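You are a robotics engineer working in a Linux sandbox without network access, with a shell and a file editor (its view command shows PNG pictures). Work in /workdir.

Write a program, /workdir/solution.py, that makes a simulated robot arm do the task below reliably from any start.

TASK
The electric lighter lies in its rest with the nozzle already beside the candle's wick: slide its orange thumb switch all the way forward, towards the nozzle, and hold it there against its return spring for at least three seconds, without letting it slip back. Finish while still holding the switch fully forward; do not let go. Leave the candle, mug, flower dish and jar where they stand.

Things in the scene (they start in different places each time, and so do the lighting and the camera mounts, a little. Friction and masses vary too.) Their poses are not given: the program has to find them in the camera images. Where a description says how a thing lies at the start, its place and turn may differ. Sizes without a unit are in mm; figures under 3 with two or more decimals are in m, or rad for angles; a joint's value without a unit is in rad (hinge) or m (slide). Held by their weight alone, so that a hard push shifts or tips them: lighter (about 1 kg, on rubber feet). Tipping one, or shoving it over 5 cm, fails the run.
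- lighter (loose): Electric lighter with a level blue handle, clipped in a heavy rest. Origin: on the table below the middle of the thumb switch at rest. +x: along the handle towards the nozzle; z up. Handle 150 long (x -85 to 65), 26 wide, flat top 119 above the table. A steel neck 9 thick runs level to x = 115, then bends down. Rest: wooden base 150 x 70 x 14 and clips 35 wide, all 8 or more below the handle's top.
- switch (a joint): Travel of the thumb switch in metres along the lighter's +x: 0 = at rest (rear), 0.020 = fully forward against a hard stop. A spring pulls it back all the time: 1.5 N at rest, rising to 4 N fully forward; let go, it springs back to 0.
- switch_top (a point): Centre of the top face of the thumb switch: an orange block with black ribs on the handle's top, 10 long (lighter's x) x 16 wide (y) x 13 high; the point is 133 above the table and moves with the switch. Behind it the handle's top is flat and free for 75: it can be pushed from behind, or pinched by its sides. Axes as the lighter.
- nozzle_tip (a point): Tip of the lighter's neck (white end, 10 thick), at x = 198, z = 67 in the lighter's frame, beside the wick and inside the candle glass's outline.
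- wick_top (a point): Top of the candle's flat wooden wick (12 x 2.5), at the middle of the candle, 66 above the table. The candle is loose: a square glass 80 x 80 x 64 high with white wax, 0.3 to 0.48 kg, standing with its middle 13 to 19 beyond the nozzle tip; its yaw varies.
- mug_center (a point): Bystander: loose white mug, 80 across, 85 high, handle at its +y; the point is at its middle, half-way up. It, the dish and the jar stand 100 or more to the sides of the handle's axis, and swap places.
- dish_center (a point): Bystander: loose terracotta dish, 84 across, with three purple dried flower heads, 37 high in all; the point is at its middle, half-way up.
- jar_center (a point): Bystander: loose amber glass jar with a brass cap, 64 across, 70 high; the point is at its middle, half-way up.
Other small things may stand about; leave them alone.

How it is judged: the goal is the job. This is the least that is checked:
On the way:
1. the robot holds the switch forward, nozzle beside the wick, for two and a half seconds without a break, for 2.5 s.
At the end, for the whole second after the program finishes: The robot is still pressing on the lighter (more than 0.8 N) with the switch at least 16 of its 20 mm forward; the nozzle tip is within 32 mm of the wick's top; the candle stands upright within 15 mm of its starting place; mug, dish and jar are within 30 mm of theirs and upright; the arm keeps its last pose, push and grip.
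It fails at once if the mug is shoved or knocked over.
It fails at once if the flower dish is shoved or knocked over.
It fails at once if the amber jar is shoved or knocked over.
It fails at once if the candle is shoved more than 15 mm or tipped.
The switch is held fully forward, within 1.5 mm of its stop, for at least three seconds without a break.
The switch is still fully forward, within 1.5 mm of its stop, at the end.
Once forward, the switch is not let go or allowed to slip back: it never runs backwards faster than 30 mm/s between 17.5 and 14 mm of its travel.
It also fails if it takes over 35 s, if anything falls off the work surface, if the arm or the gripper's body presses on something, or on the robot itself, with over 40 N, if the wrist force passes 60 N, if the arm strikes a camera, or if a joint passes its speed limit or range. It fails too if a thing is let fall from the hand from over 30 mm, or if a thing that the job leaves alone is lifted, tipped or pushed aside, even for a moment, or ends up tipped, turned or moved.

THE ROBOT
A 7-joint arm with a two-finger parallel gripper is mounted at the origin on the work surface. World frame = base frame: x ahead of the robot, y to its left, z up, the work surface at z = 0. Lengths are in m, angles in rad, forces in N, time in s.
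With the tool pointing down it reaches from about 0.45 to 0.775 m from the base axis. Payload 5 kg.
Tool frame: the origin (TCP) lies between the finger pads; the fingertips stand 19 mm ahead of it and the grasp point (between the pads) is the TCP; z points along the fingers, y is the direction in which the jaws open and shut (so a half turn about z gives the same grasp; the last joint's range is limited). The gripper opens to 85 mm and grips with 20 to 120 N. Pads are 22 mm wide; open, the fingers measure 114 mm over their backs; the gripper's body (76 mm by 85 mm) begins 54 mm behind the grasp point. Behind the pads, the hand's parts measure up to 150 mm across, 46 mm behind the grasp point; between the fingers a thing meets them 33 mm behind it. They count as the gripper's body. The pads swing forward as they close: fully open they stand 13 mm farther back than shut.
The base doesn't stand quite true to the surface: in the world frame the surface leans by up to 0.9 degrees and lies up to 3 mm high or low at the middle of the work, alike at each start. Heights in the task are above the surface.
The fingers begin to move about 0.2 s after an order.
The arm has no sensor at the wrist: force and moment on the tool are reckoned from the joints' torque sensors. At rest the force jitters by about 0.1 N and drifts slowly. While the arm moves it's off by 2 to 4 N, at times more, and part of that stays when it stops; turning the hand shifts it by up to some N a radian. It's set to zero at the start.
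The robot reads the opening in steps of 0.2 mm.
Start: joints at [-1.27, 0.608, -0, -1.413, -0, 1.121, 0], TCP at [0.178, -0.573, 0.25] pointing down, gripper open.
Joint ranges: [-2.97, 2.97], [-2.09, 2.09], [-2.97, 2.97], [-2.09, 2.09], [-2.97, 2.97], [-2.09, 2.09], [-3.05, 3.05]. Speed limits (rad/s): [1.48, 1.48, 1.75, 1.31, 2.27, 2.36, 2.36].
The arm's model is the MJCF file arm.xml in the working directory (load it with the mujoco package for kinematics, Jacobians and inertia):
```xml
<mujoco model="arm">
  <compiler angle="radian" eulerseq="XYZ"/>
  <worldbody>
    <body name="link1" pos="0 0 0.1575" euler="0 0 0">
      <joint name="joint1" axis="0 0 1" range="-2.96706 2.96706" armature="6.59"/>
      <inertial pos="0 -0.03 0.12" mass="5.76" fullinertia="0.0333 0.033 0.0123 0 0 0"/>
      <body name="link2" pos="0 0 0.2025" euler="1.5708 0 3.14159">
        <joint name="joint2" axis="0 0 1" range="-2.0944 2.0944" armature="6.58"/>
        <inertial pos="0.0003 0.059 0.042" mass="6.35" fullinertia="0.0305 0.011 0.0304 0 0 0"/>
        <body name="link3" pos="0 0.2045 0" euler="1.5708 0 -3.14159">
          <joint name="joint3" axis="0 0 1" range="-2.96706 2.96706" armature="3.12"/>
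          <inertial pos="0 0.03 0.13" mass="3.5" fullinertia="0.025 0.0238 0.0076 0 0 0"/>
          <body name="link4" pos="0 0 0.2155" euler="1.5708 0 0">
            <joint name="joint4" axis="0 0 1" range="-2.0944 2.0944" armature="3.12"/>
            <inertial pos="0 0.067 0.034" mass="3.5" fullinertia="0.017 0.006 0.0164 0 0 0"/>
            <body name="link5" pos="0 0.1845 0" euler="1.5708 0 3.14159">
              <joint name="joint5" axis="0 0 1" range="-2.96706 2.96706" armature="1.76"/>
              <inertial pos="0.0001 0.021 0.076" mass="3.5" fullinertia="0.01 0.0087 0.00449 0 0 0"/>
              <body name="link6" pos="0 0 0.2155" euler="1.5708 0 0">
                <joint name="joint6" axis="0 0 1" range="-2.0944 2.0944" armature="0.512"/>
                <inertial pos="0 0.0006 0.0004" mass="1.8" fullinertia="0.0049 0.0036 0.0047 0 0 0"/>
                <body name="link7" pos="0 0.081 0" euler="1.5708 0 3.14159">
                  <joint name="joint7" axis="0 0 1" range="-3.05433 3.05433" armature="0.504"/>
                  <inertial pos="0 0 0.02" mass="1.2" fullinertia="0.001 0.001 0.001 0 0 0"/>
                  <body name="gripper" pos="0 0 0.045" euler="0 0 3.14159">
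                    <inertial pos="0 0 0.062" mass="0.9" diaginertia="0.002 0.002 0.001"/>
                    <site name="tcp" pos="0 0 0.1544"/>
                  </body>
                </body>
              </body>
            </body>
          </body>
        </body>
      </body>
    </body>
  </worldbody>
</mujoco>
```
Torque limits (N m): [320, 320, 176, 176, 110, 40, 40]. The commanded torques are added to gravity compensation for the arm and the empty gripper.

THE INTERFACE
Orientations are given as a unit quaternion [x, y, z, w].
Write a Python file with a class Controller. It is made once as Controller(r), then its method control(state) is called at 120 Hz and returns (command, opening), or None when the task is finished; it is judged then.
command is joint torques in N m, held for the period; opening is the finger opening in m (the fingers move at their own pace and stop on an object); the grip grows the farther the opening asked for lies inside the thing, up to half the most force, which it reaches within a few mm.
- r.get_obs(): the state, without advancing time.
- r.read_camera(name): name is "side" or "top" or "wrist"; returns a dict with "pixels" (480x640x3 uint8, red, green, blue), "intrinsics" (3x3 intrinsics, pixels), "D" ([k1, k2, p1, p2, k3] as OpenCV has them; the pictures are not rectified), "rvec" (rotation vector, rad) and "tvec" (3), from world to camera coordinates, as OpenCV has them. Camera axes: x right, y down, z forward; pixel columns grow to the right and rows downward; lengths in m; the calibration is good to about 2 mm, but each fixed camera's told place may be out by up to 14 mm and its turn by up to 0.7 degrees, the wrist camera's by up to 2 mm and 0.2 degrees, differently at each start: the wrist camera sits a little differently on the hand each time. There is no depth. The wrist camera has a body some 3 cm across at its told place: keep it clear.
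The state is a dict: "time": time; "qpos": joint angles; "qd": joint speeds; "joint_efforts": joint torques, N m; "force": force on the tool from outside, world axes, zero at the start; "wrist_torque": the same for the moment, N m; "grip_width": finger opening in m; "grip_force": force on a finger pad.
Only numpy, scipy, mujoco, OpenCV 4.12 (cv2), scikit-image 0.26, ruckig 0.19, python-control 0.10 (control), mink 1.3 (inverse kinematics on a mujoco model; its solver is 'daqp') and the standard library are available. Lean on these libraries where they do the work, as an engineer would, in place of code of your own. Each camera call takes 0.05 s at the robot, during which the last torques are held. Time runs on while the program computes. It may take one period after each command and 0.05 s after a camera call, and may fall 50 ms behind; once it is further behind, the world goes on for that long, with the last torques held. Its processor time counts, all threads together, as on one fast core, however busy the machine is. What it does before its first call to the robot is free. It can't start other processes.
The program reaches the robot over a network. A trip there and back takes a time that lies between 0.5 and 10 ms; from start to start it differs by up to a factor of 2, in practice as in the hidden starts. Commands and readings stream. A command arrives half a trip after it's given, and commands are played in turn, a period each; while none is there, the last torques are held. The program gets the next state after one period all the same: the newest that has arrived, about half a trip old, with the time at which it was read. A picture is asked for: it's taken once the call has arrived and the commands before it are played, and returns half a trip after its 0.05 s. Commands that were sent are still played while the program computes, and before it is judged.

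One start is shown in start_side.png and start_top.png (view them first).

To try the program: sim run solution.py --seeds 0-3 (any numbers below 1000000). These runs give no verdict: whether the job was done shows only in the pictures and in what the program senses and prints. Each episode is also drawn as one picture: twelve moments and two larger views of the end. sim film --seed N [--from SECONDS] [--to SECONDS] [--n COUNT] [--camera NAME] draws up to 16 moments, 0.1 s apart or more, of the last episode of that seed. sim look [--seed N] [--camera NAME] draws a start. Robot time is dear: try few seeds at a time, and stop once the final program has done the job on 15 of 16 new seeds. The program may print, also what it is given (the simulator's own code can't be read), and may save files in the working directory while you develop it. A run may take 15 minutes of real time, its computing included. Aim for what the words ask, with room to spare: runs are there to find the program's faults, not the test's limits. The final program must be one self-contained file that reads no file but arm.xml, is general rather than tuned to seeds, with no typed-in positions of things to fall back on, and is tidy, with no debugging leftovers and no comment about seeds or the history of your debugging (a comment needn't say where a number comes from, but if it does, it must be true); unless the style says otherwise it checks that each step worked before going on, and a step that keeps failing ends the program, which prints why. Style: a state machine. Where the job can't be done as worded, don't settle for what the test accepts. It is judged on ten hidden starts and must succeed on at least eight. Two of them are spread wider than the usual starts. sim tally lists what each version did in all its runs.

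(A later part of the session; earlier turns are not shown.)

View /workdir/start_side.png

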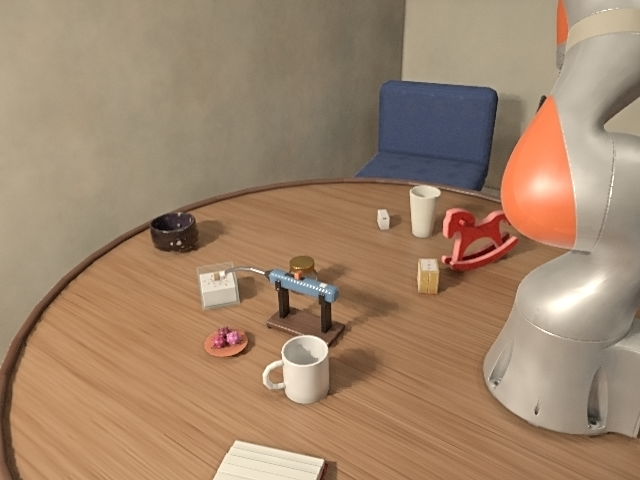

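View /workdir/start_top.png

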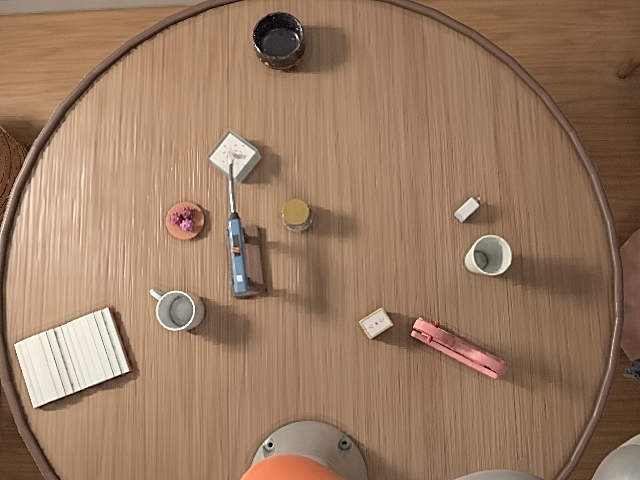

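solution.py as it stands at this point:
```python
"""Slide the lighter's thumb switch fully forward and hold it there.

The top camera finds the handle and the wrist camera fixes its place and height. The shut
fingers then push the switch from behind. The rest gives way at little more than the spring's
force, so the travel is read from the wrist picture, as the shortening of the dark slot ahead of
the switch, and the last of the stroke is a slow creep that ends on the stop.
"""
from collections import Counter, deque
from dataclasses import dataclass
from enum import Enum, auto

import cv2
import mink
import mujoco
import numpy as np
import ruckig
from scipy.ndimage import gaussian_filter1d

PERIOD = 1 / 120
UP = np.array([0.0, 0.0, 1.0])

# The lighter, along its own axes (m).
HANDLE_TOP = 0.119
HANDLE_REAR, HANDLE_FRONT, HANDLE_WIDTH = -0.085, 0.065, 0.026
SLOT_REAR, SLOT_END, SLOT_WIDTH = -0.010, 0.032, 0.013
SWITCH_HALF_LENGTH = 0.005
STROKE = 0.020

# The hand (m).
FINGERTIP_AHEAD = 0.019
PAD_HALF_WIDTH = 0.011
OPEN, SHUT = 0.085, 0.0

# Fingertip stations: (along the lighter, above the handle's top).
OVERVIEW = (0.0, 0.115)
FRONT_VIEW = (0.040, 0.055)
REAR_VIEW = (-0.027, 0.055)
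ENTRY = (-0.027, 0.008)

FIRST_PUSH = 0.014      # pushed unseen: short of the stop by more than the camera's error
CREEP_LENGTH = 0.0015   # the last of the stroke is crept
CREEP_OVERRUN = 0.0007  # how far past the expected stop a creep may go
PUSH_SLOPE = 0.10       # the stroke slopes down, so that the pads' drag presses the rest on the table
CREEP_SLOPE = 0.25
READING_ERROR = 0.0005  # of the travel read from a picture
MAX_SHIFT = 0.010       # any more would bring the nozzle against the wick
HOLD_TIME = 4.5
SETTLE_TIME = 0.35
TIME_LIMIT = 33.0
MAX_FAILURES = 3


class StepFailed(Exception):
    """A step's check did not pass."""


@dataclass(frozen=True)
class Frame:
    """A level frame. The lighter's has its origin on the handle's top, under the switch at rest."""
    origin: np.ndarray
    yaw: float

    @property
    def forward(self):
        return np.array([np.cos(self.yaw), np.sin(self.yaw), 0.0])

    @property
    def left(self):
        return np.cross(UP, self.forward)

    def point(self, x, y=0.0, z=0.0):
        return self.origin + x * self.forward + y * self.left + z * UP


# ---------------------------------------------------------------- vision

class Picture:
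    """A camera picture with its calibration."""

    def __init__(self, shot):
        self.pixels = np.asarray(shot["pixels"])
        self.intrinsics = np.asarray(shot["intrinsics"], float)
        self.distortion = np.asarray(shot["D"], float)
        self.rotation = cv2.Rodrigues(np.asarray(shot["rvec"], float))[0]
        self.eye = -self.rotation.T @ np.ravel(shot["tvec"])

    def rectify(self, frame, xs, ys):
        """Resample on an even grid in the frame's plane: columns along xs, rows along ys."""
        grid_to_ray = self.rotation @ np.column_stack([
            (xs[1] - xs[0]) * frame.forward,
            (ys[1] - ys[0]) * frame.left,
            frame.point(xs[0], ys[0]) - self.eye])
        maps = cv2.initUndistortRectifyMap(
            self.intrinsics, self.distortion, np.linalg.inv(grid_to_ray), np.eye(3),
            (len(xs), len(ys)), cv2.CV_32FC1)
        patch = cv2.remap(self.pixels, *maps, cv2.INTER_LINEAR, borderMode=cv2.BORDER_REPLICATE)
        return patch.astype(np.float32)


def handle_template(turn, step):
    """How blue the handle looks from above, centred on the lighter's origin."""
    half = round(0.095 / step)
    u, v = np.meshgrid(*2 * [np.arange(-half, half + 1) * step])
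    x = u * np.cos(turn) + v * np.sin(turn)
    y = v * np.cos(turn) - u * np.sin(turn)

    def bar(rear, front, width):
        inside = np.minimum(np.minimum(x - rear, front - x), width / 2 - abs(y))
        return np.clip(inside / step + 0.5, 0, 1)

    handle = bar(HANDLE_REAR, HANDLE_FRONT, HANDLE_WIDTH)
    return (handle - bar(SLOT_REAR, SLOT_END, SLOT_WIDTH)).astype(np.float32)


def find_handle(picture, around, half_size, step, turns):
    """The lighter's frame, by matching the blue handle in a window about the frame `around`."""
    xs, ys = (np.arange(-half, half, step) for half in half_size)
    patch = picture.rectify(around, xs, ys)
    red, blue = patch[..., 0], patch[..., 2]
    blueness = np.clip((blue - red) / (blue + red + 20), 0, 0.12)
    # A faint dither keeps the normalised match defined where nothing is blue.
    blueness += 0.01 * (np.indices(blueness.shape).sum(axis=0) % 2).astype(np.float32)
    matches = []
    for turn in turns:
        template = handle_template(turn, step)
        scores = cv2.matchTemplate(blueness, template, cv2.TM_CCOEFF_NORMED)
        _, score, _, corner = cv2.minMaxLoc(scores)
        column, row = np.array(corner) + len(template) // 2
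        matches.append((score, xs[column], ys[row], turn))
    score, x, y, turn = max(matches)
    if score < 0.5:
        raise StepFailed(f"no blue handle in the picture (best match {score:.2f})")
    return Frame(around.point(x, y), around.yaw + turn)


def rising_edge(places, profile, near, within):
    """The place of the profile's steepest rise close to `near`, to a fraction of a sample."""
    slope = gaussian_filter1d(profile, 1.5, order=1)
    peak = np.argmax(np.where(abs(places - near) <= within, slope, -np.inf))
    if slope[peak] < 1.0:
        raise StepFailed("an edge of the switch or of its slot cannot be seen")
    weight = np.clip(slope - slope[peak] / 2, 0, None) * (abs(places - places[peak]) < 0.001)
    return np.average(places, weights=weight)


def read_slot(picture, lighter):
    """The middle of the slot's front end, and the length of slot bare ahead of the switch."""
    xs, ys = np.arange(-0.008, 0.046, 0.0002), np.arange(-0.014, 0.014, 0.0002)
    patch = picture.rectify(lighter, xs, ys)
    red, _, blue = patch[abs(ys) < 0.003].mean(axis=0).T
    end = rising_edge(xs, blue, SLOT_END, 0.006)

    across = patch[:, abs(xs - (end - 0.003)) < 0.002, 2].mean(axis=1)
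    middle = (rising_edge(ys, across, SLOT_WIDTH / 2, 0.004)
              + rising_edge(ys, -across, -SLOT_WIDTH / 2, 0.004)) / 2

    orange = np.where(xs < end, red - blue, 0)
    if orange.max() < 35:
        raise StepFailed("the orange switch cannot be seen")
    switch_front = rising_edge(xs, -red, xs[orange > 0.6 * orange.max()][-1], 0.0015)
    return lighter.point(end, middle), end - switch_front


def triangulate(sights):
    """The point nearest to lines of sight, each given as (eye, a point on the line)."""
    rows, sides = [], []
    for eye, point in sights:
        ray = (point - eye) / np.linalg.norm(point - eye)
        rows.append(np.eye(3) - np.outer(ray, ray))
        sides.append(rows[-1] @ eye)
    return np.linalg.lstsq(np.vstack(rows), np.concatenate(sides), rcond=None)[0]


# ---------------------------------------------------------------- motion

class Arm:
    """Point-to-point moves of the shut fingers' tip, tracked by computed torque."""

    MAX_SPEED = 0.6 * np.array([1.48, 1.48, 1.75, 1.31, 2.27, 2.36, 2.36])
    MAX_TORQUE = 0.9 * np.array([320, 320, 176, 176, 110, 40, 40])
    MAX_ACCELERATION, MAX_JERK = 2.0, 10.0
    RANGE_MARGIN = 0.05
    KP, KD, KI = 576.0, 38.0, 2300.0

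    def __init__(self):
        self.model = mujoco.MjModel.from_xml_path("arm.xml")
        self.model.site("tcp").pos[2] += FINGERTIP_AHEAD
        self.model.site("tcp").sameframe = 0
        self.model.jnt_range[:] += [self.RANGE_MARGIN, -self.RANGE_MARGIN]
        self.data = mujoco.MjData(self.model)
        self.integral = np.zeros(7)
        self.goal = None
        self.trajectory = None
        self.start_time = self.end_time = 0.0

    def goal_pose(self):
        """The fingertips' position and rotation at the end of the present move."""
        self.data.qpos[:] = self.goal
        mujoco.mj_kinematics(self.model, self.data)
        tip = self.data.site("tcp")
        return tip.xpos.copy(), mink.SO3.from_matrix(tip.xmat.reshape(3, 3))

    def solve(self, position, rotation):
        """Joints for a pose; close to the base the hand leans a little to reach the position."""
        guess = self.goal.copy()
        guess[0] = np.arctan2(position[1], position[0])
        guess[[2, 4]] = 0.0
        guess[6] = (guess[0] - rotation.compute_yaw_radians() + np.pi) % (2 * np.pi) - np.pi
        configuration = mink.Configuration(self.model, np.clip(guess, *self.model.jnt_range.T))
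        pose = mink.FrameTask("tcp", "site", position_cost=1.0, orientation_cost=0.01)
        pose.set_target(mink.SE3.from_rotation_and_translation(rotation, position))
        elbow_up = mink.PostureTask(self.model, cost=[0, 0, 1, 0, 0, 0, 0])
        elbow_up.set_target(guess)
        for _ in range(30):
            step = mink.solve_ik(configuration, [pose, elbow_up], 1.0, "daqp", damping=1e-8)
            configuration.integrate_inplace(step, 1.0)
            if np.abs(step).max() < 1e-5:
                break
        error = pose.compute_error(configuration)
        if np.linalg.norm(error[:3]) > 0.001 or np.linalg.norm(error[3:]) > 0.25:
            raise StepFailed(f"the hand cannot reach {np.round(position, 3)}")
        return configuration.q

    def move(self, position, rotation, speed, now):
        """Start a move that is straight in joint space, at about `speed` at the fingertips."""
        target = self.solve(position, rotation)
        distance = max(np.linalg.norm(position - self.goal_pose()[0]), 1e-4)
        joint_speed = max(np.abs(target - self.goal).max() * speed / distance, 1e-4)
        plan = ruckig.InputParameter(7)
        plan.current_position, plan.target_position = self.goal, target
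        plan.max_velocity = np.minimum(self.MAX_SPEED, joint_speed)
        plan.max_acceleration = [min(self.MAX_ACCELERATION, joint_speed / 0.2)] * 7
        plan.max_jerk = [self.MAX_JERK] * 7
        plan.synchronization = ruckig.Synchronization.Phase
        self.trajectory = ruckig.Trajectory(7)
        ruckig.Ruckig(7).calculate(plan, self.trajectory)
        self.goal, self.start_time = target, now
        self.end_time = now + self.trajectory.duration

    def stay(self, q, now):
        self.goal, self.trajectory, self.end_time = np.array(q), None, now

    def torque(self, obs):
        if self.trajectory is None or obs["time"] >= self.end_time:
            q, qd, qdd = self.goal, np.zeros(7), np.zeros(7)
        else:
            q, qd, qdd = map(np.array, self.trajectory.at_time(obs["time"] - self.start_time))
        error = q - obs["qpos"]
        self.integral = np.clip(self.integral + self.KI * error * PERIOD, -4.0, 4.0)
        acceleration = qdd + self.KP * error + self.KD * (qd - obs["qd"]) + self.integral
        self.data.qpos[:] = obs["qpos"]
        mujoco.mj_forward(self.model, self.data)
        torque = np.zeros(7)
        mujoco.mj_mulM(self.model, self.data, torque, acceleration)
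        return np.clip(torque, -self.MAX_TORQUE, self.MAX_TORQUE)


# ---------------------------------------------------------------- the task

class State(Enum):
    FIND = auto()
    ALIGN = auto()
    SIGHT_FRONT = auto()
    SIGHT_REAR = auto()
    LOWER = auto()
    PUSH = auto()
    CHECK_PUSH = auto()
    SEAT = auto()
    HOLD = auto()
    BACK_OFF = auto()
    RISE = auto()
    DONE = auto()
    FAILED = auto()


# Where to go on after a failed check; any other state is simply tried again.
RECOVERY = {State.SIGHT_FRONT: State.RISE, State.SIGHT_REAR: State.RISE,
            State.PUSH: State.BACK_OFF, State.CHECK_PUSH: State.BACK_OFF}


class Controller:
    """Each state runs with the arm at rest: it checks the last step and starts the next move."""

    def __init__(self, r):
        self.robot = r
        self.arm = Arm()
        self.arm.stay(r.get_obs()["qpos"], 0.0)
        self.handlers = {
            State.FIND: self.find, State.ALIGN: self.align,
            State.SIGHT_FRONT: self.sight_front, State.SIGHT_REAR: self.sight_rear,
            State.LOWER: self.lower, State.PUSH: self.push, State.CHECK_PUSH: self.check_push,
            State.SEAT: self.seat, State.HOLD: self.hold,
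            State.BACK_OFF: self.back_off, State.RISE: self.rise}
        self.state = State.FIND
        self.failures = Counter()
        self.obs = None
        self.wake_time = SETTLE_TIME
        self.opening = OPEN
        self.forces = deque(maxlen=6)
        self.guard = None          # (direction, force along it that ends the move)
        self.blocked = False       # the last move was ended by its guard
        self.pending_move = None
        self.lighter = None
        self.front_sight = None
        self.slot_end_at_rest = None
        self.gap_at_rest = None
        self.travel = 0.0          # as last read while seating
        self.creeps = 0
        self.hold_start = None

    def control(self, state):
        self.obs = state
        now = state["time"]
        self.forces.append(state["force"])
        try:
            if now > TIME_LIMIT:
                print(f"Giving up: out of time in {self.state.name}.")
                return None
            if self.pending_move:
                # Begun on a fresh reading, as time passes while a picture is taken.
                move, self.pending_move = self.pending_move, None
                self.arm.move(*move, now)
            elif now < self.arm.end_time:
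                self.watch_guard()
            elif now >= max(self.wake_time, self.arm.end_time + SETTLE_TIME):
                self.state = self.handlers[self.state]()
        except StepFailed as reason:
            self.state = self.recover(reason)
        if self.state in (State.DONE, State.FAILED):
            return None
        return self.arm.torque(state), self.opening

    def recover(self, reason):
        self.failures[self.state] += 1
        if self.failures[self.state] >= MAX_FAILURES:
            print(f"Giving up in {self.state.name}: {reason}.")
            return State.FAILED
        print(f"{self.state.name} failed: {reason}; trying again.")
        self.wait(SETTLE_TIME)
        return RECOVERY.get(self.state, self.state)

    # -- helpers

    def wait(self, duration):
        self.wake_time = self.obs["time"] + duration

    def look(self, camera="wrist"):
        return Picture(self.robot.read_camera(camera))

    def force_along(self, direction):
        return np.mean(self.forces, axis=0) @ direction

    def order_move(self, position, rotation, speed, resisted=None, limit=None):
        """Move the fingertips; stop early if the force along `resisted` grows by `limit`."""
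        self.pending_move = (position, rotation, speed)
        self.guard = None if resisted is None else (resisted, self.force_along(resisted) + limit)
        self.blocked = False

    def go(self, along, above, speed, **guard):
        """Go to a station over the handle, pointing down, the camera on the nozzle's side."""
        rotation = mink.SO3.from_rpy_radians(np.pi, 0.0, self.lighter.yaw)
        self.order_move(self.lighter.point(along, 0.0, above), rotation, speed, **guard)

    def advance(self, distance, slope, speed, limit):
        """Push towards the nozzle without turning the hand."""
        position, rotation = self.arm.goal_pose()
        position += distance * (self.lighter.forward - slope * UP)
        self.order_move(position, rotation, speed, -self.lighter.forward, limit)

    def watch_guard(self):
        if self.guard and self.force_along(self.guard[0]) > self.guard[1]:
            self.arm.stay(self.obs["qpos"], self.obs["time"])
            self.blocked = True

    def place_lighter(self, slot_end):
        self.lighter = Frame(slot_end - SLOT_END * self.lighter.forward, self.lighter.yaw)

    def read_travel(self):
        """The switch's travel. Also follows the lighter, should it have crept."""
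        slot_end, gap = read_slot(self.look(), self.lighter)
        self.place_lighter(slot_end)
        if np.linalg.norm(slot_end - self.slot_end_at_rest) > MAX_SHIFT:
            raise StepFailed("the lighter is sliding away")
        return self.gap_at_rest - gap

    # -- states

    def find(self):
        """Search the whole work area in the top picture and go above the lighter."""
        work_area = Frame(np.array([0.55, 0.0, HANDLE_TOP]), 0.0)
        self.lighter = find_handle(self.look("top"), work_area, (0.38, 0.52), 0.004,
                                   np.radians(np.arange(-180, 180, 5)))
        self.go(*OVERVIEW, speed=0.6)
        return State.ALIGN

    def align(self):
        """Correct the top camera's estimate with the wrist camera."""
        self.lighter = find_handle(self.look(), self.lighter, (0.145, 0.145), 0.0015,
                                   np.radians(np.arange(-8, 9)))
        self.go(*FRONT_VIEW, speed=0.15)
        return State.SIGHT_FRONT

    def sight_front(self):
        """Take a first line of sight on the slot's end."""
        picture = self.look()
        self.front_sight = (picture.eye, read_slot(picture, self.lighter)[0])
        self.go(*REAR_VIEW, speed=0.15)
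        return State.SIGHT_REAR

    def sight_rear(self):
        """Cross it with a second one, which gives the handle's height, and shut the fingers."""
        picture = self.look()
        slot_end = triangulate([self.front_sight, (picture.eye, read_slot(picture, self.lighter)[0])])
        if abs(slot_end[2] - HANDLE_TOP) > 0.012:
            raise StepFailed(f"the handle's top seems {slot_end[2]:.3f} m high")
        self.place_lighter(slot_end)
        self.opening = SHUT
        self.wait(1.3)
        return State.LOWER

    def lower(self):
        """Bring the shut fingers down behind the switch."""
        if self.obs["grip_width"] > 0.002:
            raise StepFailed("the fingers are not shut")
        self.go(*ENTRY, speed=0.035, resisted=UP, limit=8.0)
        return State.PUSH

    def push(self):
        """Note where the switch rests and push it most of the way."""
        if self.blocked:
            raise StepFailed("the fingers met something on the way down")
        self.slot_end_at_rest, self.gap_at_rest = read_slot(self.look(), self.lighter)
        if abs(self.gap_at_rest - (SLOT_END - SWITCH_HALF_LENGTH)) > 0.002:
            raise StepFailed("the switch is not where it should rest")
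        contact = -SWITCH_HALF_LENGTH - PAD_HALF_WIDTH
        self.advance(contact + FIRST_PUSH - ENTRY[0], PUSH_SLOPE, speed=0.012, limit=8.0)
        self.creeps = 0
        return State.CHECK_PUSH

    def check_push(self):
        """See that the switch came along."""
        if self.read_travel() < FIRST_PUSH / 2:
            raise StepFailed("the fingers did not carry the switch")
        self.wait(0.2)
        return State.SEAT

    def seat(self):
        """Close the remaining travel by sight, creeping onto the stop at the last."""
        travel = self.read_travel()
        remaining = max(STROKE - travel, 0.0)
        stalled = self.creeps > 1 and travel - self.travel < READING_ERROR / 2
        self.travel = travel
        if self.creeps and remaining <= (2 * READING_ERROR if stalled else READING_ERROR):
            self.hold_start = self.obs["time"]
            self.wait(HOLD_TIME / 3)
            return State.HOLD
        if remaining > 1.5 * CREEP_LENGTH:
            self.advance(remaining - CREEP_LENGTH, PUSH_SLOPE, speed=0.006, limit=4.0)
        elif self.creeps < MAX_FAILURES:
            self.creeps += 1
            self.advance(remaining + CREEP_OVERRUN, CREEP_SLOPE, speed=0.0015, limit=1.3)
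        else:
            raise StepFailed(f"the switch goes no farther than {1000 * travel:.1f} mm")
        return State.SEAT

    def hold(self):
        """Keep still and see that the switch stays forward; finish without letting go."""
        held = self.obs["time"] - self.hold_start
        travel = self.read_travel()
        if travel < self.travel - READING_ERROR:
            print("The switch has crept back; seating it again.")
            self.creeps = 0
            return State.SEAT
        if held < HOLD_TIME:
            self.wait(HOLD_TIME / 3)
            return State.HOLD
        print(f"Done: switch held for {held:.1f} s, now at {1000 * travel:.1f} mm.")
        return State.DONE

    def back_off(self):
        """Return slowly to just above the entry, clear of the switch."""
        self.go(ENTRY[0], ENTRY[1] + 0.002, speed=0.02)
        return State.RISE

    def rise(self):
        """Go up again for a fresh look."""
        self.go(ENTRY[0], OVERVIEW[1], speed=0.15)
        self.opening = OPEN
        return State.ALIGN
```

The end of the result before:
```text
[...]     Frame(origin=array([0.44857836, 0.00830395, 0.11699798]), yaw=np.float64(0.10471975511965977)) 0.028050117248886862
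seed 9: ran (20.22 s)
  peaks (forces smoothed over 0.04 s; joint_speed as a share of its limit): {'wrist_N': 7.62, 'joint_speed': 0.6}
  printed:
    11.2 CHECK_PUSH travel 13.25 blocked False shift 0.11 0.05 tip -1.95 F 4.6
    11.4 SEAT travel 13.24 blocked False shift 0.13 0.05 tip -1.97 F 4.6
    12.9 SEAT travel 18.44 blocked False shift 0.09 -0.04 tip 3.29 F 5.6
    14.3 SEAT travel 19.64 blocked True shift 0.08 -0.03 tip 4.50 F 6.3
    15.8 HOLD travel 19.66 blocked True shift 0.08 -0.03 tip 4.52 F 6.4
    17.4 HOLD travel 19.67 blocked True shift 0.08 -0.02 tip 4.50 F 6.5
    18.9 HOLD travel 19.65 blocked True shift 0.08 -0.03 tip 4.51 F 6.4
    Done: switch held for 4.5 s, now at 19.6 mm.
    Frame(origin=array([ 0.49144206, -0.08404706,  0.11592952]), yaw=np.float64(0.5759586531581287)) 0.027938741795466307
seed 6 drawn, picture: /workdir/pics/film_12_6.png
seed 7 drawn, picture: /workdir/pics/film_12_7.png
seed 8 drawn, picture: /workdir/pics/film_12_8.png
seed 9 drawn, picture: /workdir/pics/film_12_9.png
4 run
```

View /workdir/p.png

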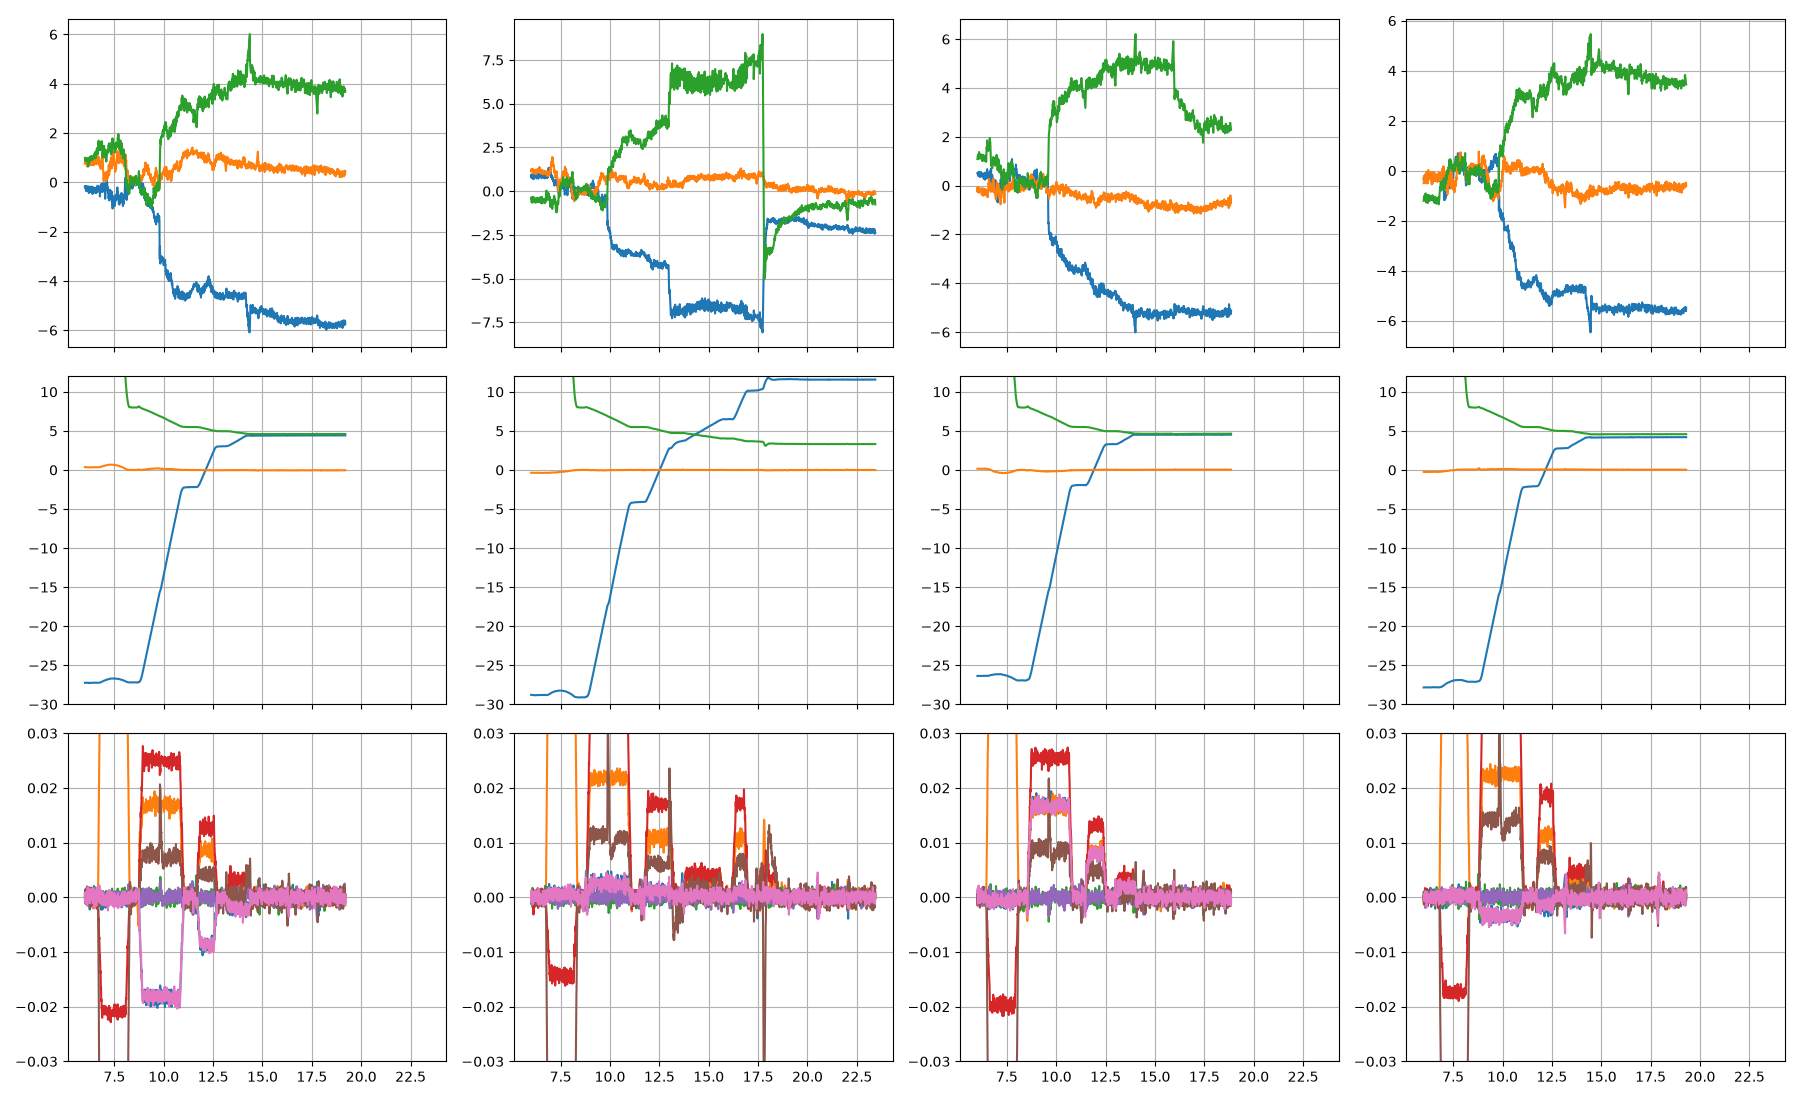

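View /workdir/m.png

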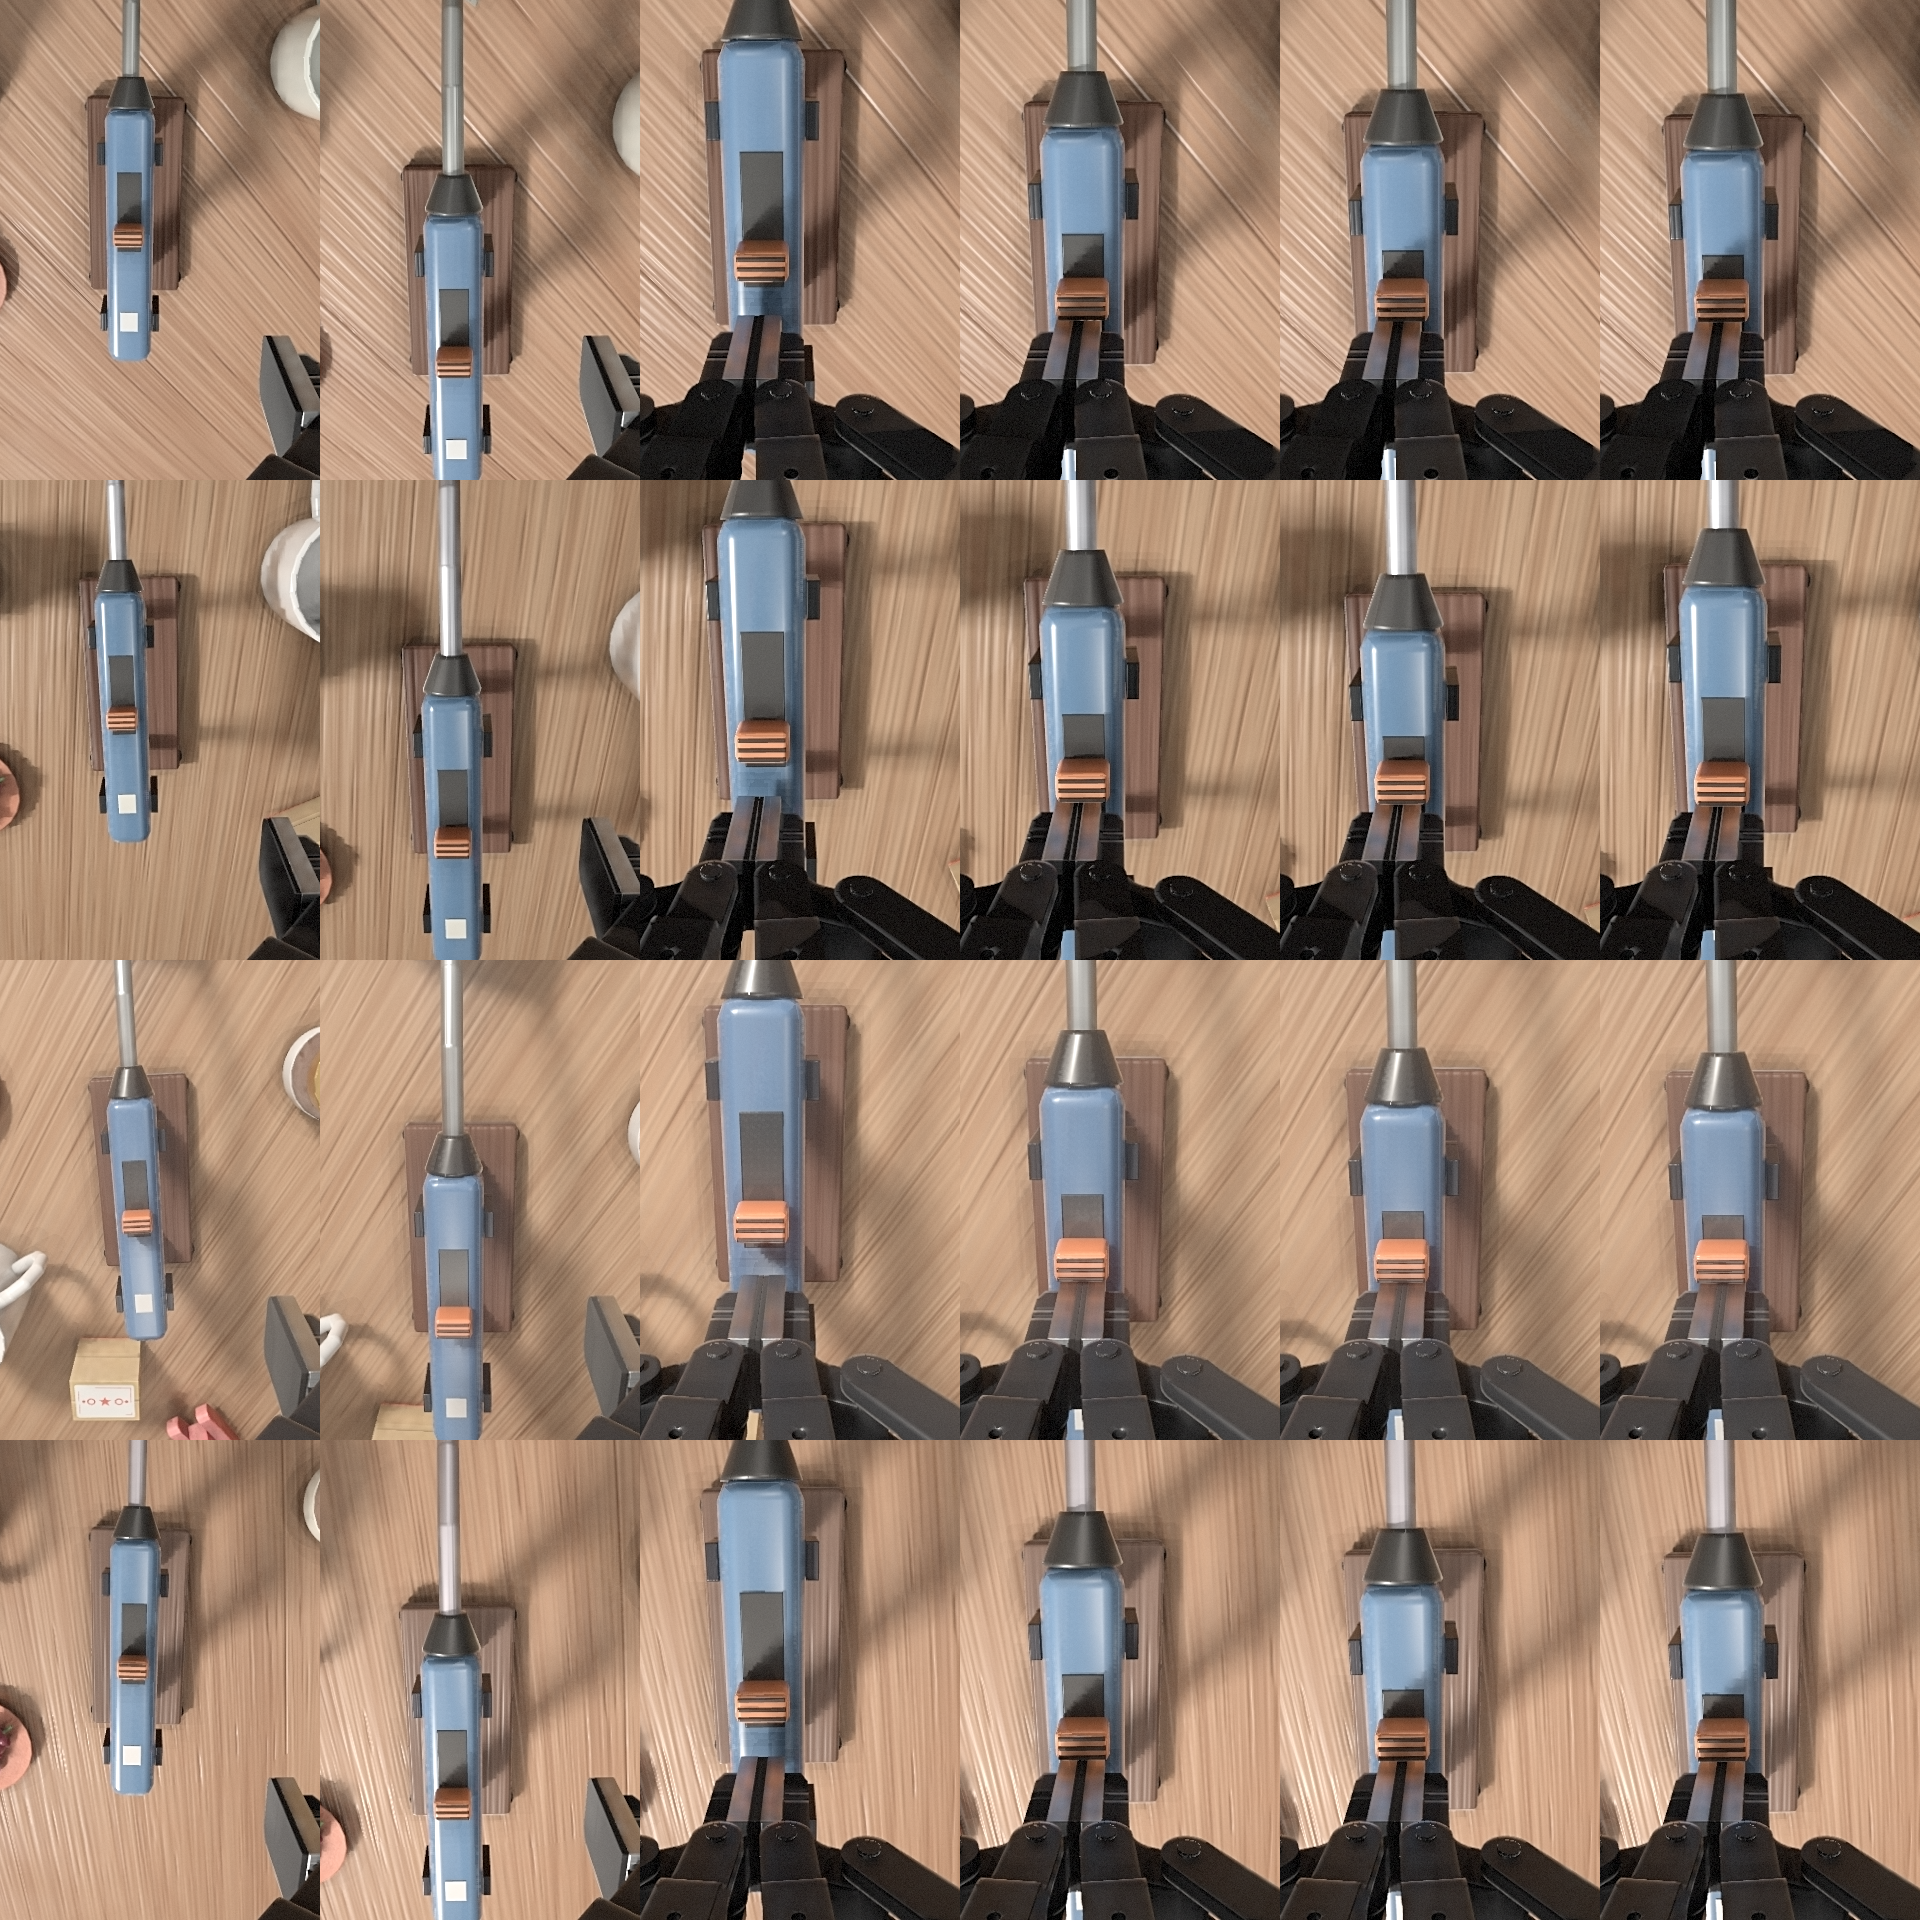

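```bash
cd /workdir; cat > dev/prof.py <<'E'
import sys,pickle,glob; sys.path.insert(0,'.')
from solution import *
import matplotlib; matplotlib.use('Agg'); import matplotlib.pyplot as plt
F=sorted(glob.glob('dev/r_*.pk')+glob.glob('dev/old/r_*.pk'))
f,a=plt.subplots(len(F),3,figsize=(19,19),sharex=True)
for k,fn in enumerate(F):
    pics,log,o,y=pickle.load(open(fn,'rb')); L=Frame(o,y)
    for j,i in enumerate((4,5,7)):
        P=Picture.__new__(Picture);P.__dict__=pics[i][1]
        xs,ys=np.arange(-.008,.046,.0002),np.arange(-.003,.003,.0002)
        r,g,b=P.rectify(L,xs,ys).mean(0).T
        for v,c in((r,'r'),(b,'b'),(r-b,'k'),(300*(r-b)/(r+b+20),'g')): a[k,j].plot(xs*1e3,v,c,lw=1)
        a[k,j].grid(); a[k,j].set_ylabel(fn[-9:-3]); a[k,j].set_xlim(-8,36)
plt.tight_layout();plt.savefig('p.png')
E
python dev/prof.py
```

View /workdir/p.png

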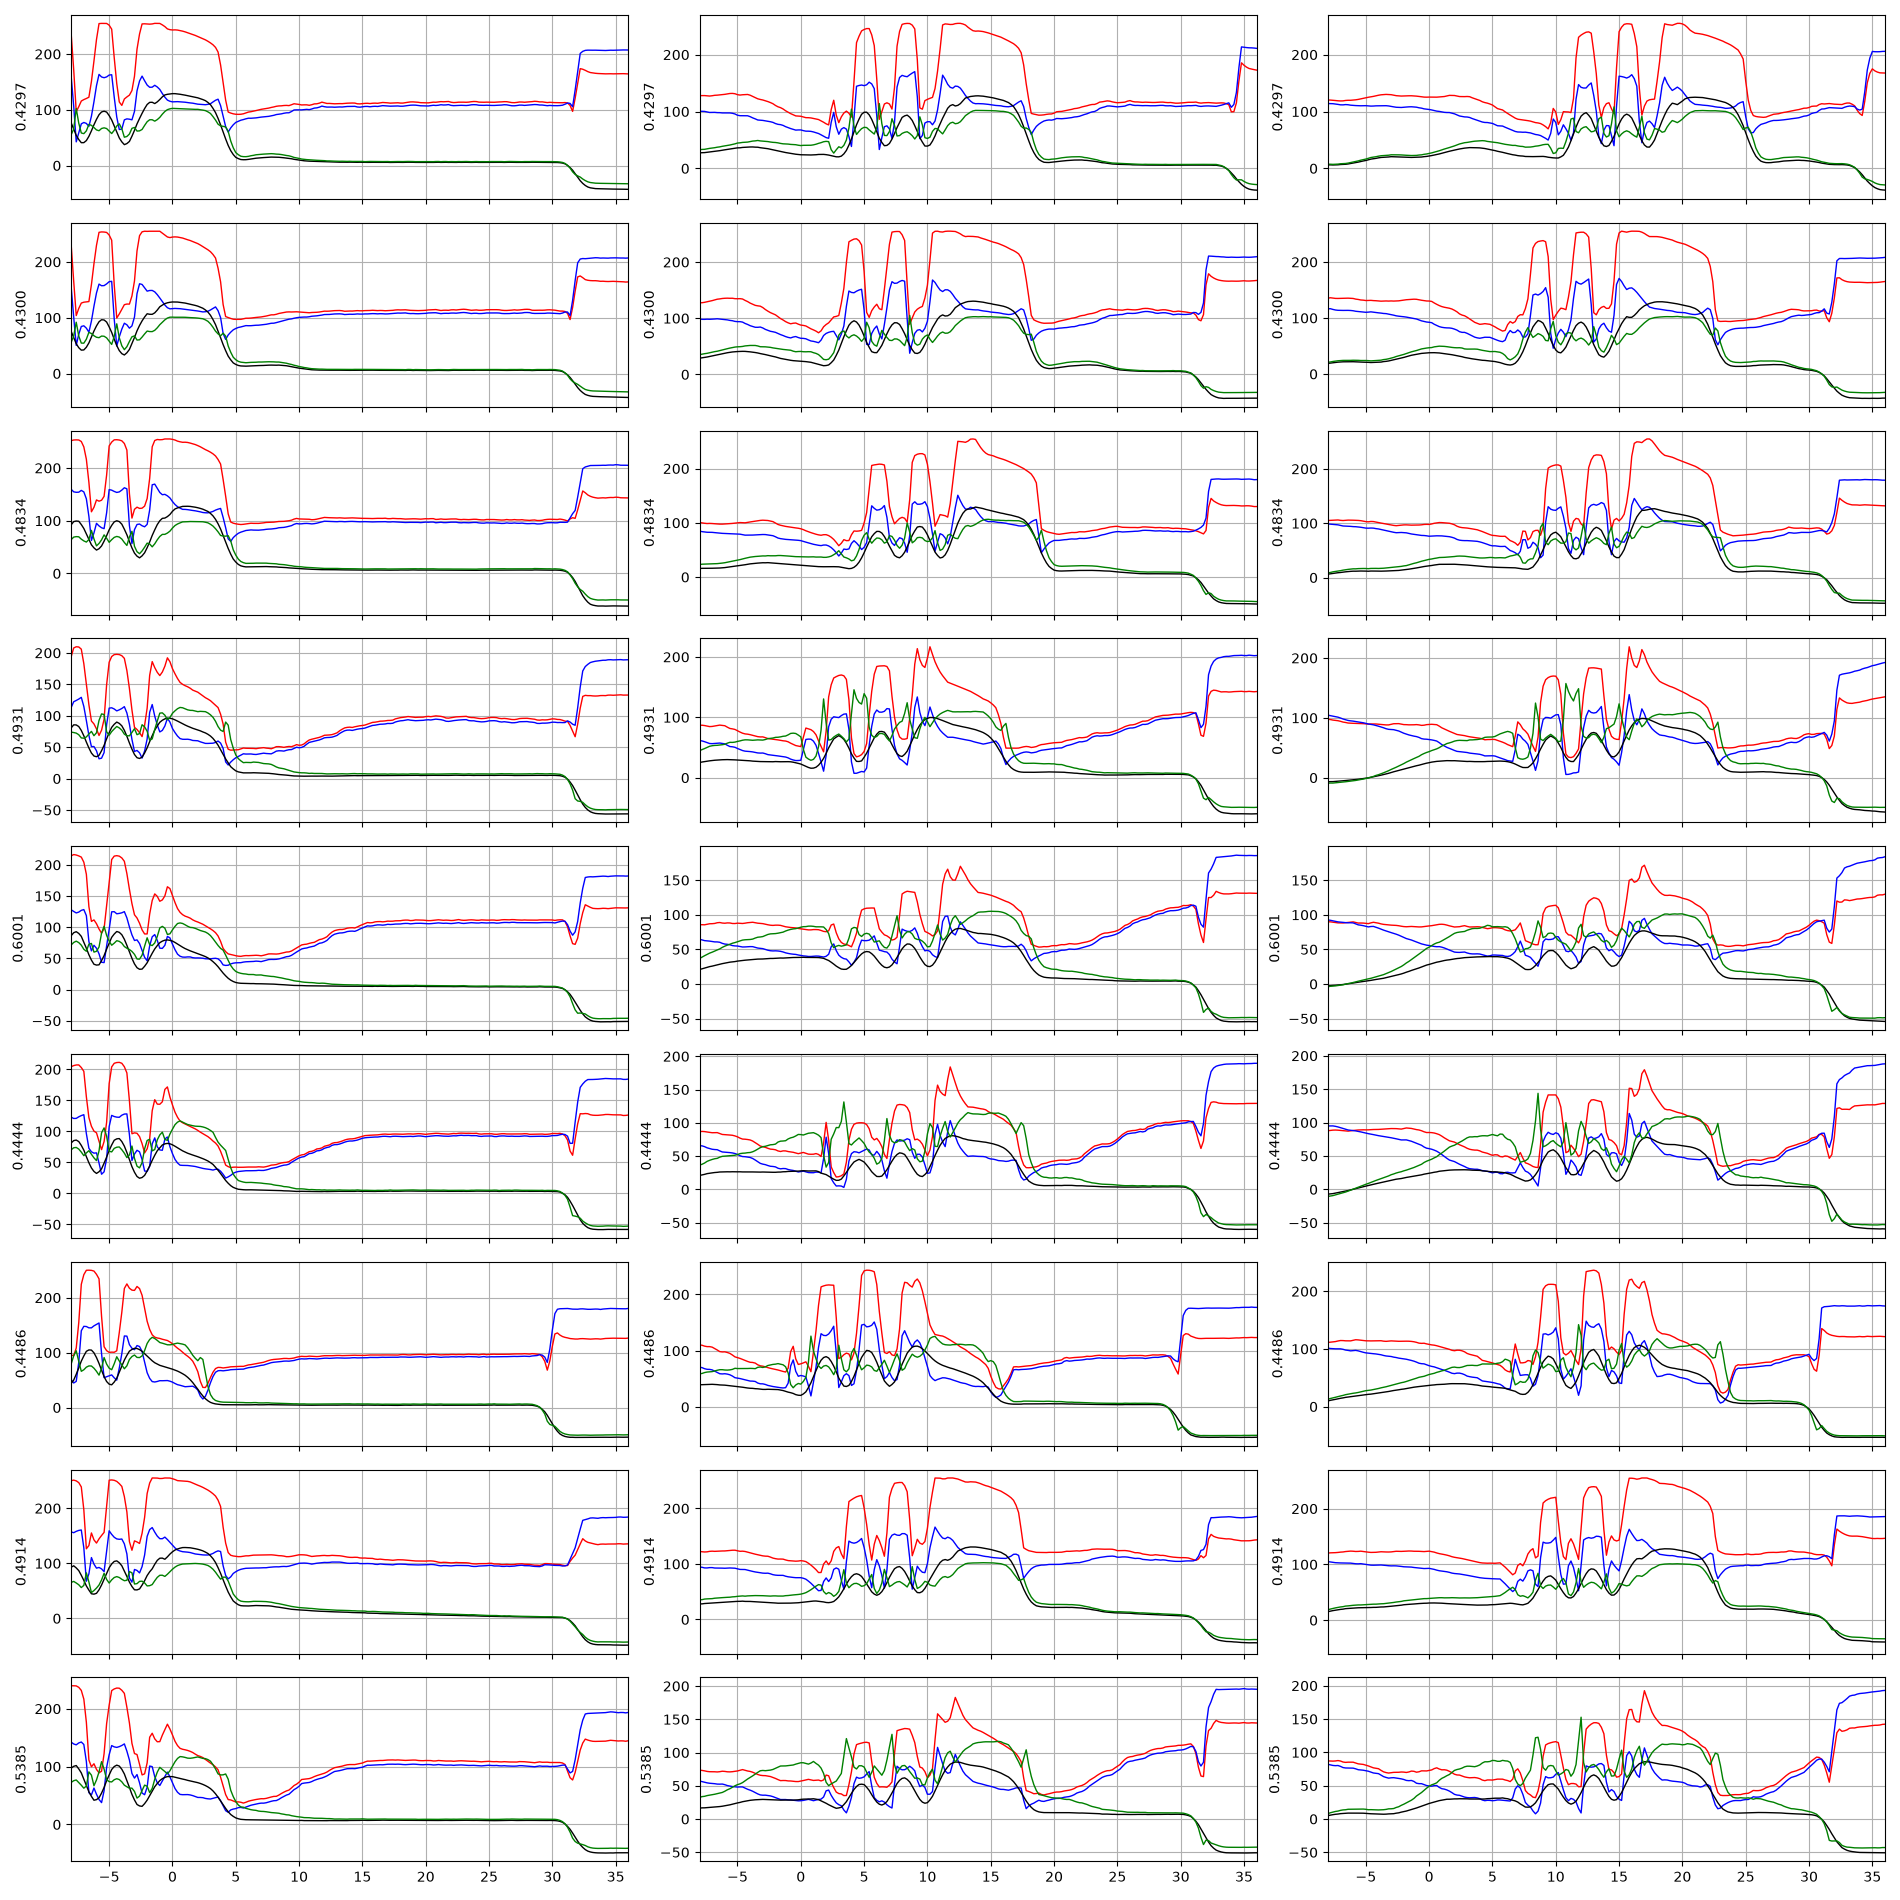

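```bash
cd /workdir; python - <<'E'
s=open('solution.py').read()
def rep(a,b):
    global s
    assert s.count(a)==1,a
    s=s.replace(a,b)
a=s.index("def read_slot"); b=s.index("def triangulate")
s=s[:a]+'''def read_slot(picture, lighter):
    """The middle of the slot's front end, and the length of slot bare ahead of the switch."""
    xs, ys = np.arange(-0.008, 0.054, 0.0002), np.arange(-0.014, 0.014, 0.0002)
    patch = picture.rectify(lighter, xs, ys)
    centre_line = patch[abs(ys) < 0.003].mean(axis=0)
    red, _, blue = centre_line.T

    orange = xs[blueness(centre_line) < -0.22]
    if len(orange) < 10 or orange[-1] > 0.045:
        raise StepFailed("the orange switch cannot be seen")
    switch_front = rising_edge(xs, blue - red, orange[-1] - 0.0015, orange[-1] + 0.001)

    # Colour tells the slot's end from a shadow; brightness then places it more sharply.
    end = rising_edge(xs, blue - red, switch_front + 0.004, xs[-1])
    end = rising_edge(xs, blue, end - 0.001, end + 0.001)

    across = patch[:, abs(xs - (end - 0.003)) < 0.002, 2].mean(axis=1)
    middle = (rising_edge(ys, across, 0.002, 0.011) + rising_edge(ys, -across, -0.011, -0.002)) / 2
    return lighter.point(end, middle), end - switch_front


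'''+s[b:]
rep('''def rising_edge(places, profile, near, within):
    """The place of the profile's steepest rise close to `near`, to a fraction of a sample."""''','''def rising_edge(places, profile, low, high):
    """The place of the profile's steepest rise between low and high, to a fraction of a sample."""''')
rep("abs(places - near) <= within","(places >= low) & (places <= high)")
rep("def handle_template",'''def blueness(pixels):
    """Positive for blue, negative for orange, and nearly the same in light and shade."""
    red, blue = pixels[..., 0], pixels[..., 2]
    return (blue - red) / (blue + red + 20)


def handle_template''')
rep("""    patch = picture.rectify(around, xs, ys)
    red, blue = patch[..., 0], patch[..., 2]
    blueness = np.clip((blue - red) / (blue + red + 20), 0, 0.12)
""","""    blue = np.clip(blueness(picture.rectify(around, xs, ys)), 0, 0.12)
""")
rep("    blueness += 0.01 * (np.indices(blueness.shape)","    blue += 0.01 * (np.indices(blue.shape)")
rep("matchTemplate(blueness,","matchTemplate(blue,")
rep("""        return self.gap_at_rest - gap
""","""        travel = self.gap_at_rest - gap
        if travel > STROKE + 2 * READING_ERROR:
            raise StepFailed(f"the travel reads {1000 * travel:.1f} mm, which cannot be")
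        return travel
""")
rep("speed=0.006, limit=4.0","speed=0.006, limit=2.0")
rep("if self.read_travel() < FIRST_PUSH / 2:","if self.read_travel() < FIRST_PUSH - 0.005:")
rep("SLOT_REAR, SLOT_END, SLOT_WIDTH = -0.010, 0.032,","SLOT_REAR, SLOT_END, SLOT_WIDTH = -0.010, 0.032,")
open('solution.py','w').write(s)
E
cat > dev/ev.py <<'E'
import sys,pickle,glob; sys.path.insert(0,'.')
from solution import *
np.set_printoptions(precision=2,suppress=True,linewidth=200)
for fn in sorted(glob.glob('dev/r_*.pk')+glob.glob('dev/old/r_*.pk')):
    pics,log,o,y=pickle.load(open(fn,'rb')); L=Frame(o,y); R=[];S=[]
    for n,d in pics[2:]:
        P=Picture.__new__(Picture);P.__dict__=d
        e,g=read_slot(P,L); R.append((g,(e-P.eye)@L.forward-g,(e-o)@L.left)); S.append((P.eye,e))
    R=np.array(R)*1e3
    print(fn[-9:-3],'z %.1f'%(triangulate(S[:2])[2]*1e3),'gap0',R[:3,0],'travel',R[2,0]-R[3:,0],'\n     front-cam',R[3:,1]-R[3,1],'lat',R[:,2].std().round(2))
E
python dev/ev.py
```

```text
0.4297 z 117.6 gap0 [28.39 27.8  27.99] travel [11.22 11.25 18.5  19.82 19.82 19.84 19.84 19.84] 
     front-cam [ 0.    0.01 -0.03 -0.11 -0.11 -0.12 -0.12 -0.1 ] lat 0.11
0.4300 z 117.6 gap0 [28.4  27.8  27.97] travel [13.93 13.93 18.4  19.58 19.57 19.57 19.58] 
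     front-cam [ 0.    0.03 -0.03 -0.13 -0.14 -0.15 -0.15] lat 0.08
0.4834 z 116.2 gap0 [28.66 27.75 27.95] travel [14.57 14.59 18.48 19.72 19.76 19.78 19.79] 
     front-cam [ 0.    0.03  0.03 -0.11 -0.11 -0.11 -0.11] lat 0.03
0.4931 z 116.3 gap0 [28.65 27.82 28.2 ] travel [11.87 11.87 18.51 19.86 19.87 19.88 19.89 19.88] 
     front-cam [ 0.    0.01 -0.01 -0.12 -0.1  -0.11 -0.1  -0.1 ] lat 0.02
0.6001 z 116.7 gap0 [28.74 28.02 28.44] travel [14.08 14.04 18.56 20.16 20.15 20.16 20.15] 
     front-cam [ 0.   -0.01 -0.01  0.02  0.01  0.01 -0.  ] lat 0.08
0.4444 z 116.8 gap0 [28.65 27.85 28.09] travel [13.27 13.26 18.49 19.79 19.79 19.82 19.81] 
     front-cam [ 0.    0.    0.   -0.16 -0.16 -0.15 -0.17] lat 0.05
0.4486 z 117.0 gap0 [28.36 27.83 28.06] travel [12.91 12.96 19.77 19.66 19.63  6.89  6.83  6.84  6.84] 
     front-cam [ 0.   -0.   -0.18 -0.63 -1.19 -0.   -0.01 -0.   -0.01] lat 0.19
0.4914 z 115.9 gap0 [28.63 27.7  27.94] travel [13.19 13.2  18.41 19.61 19.62 19.63 19.62] 
     front-cam [ 0.    0.   -0.09 -0.13 -0.12 -0.11 -0.12] lat 0.05
0.5385 z 119.4 gap0 [28.52 27.91 28.2 ] travel [13.58 13.61 18.55 19.95 19.96 19.96 19.96] 
     front-cam [ 0.    0.02 -0.02 -0.12 -0.12 -0.12 -0.12] lat 0.05
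```

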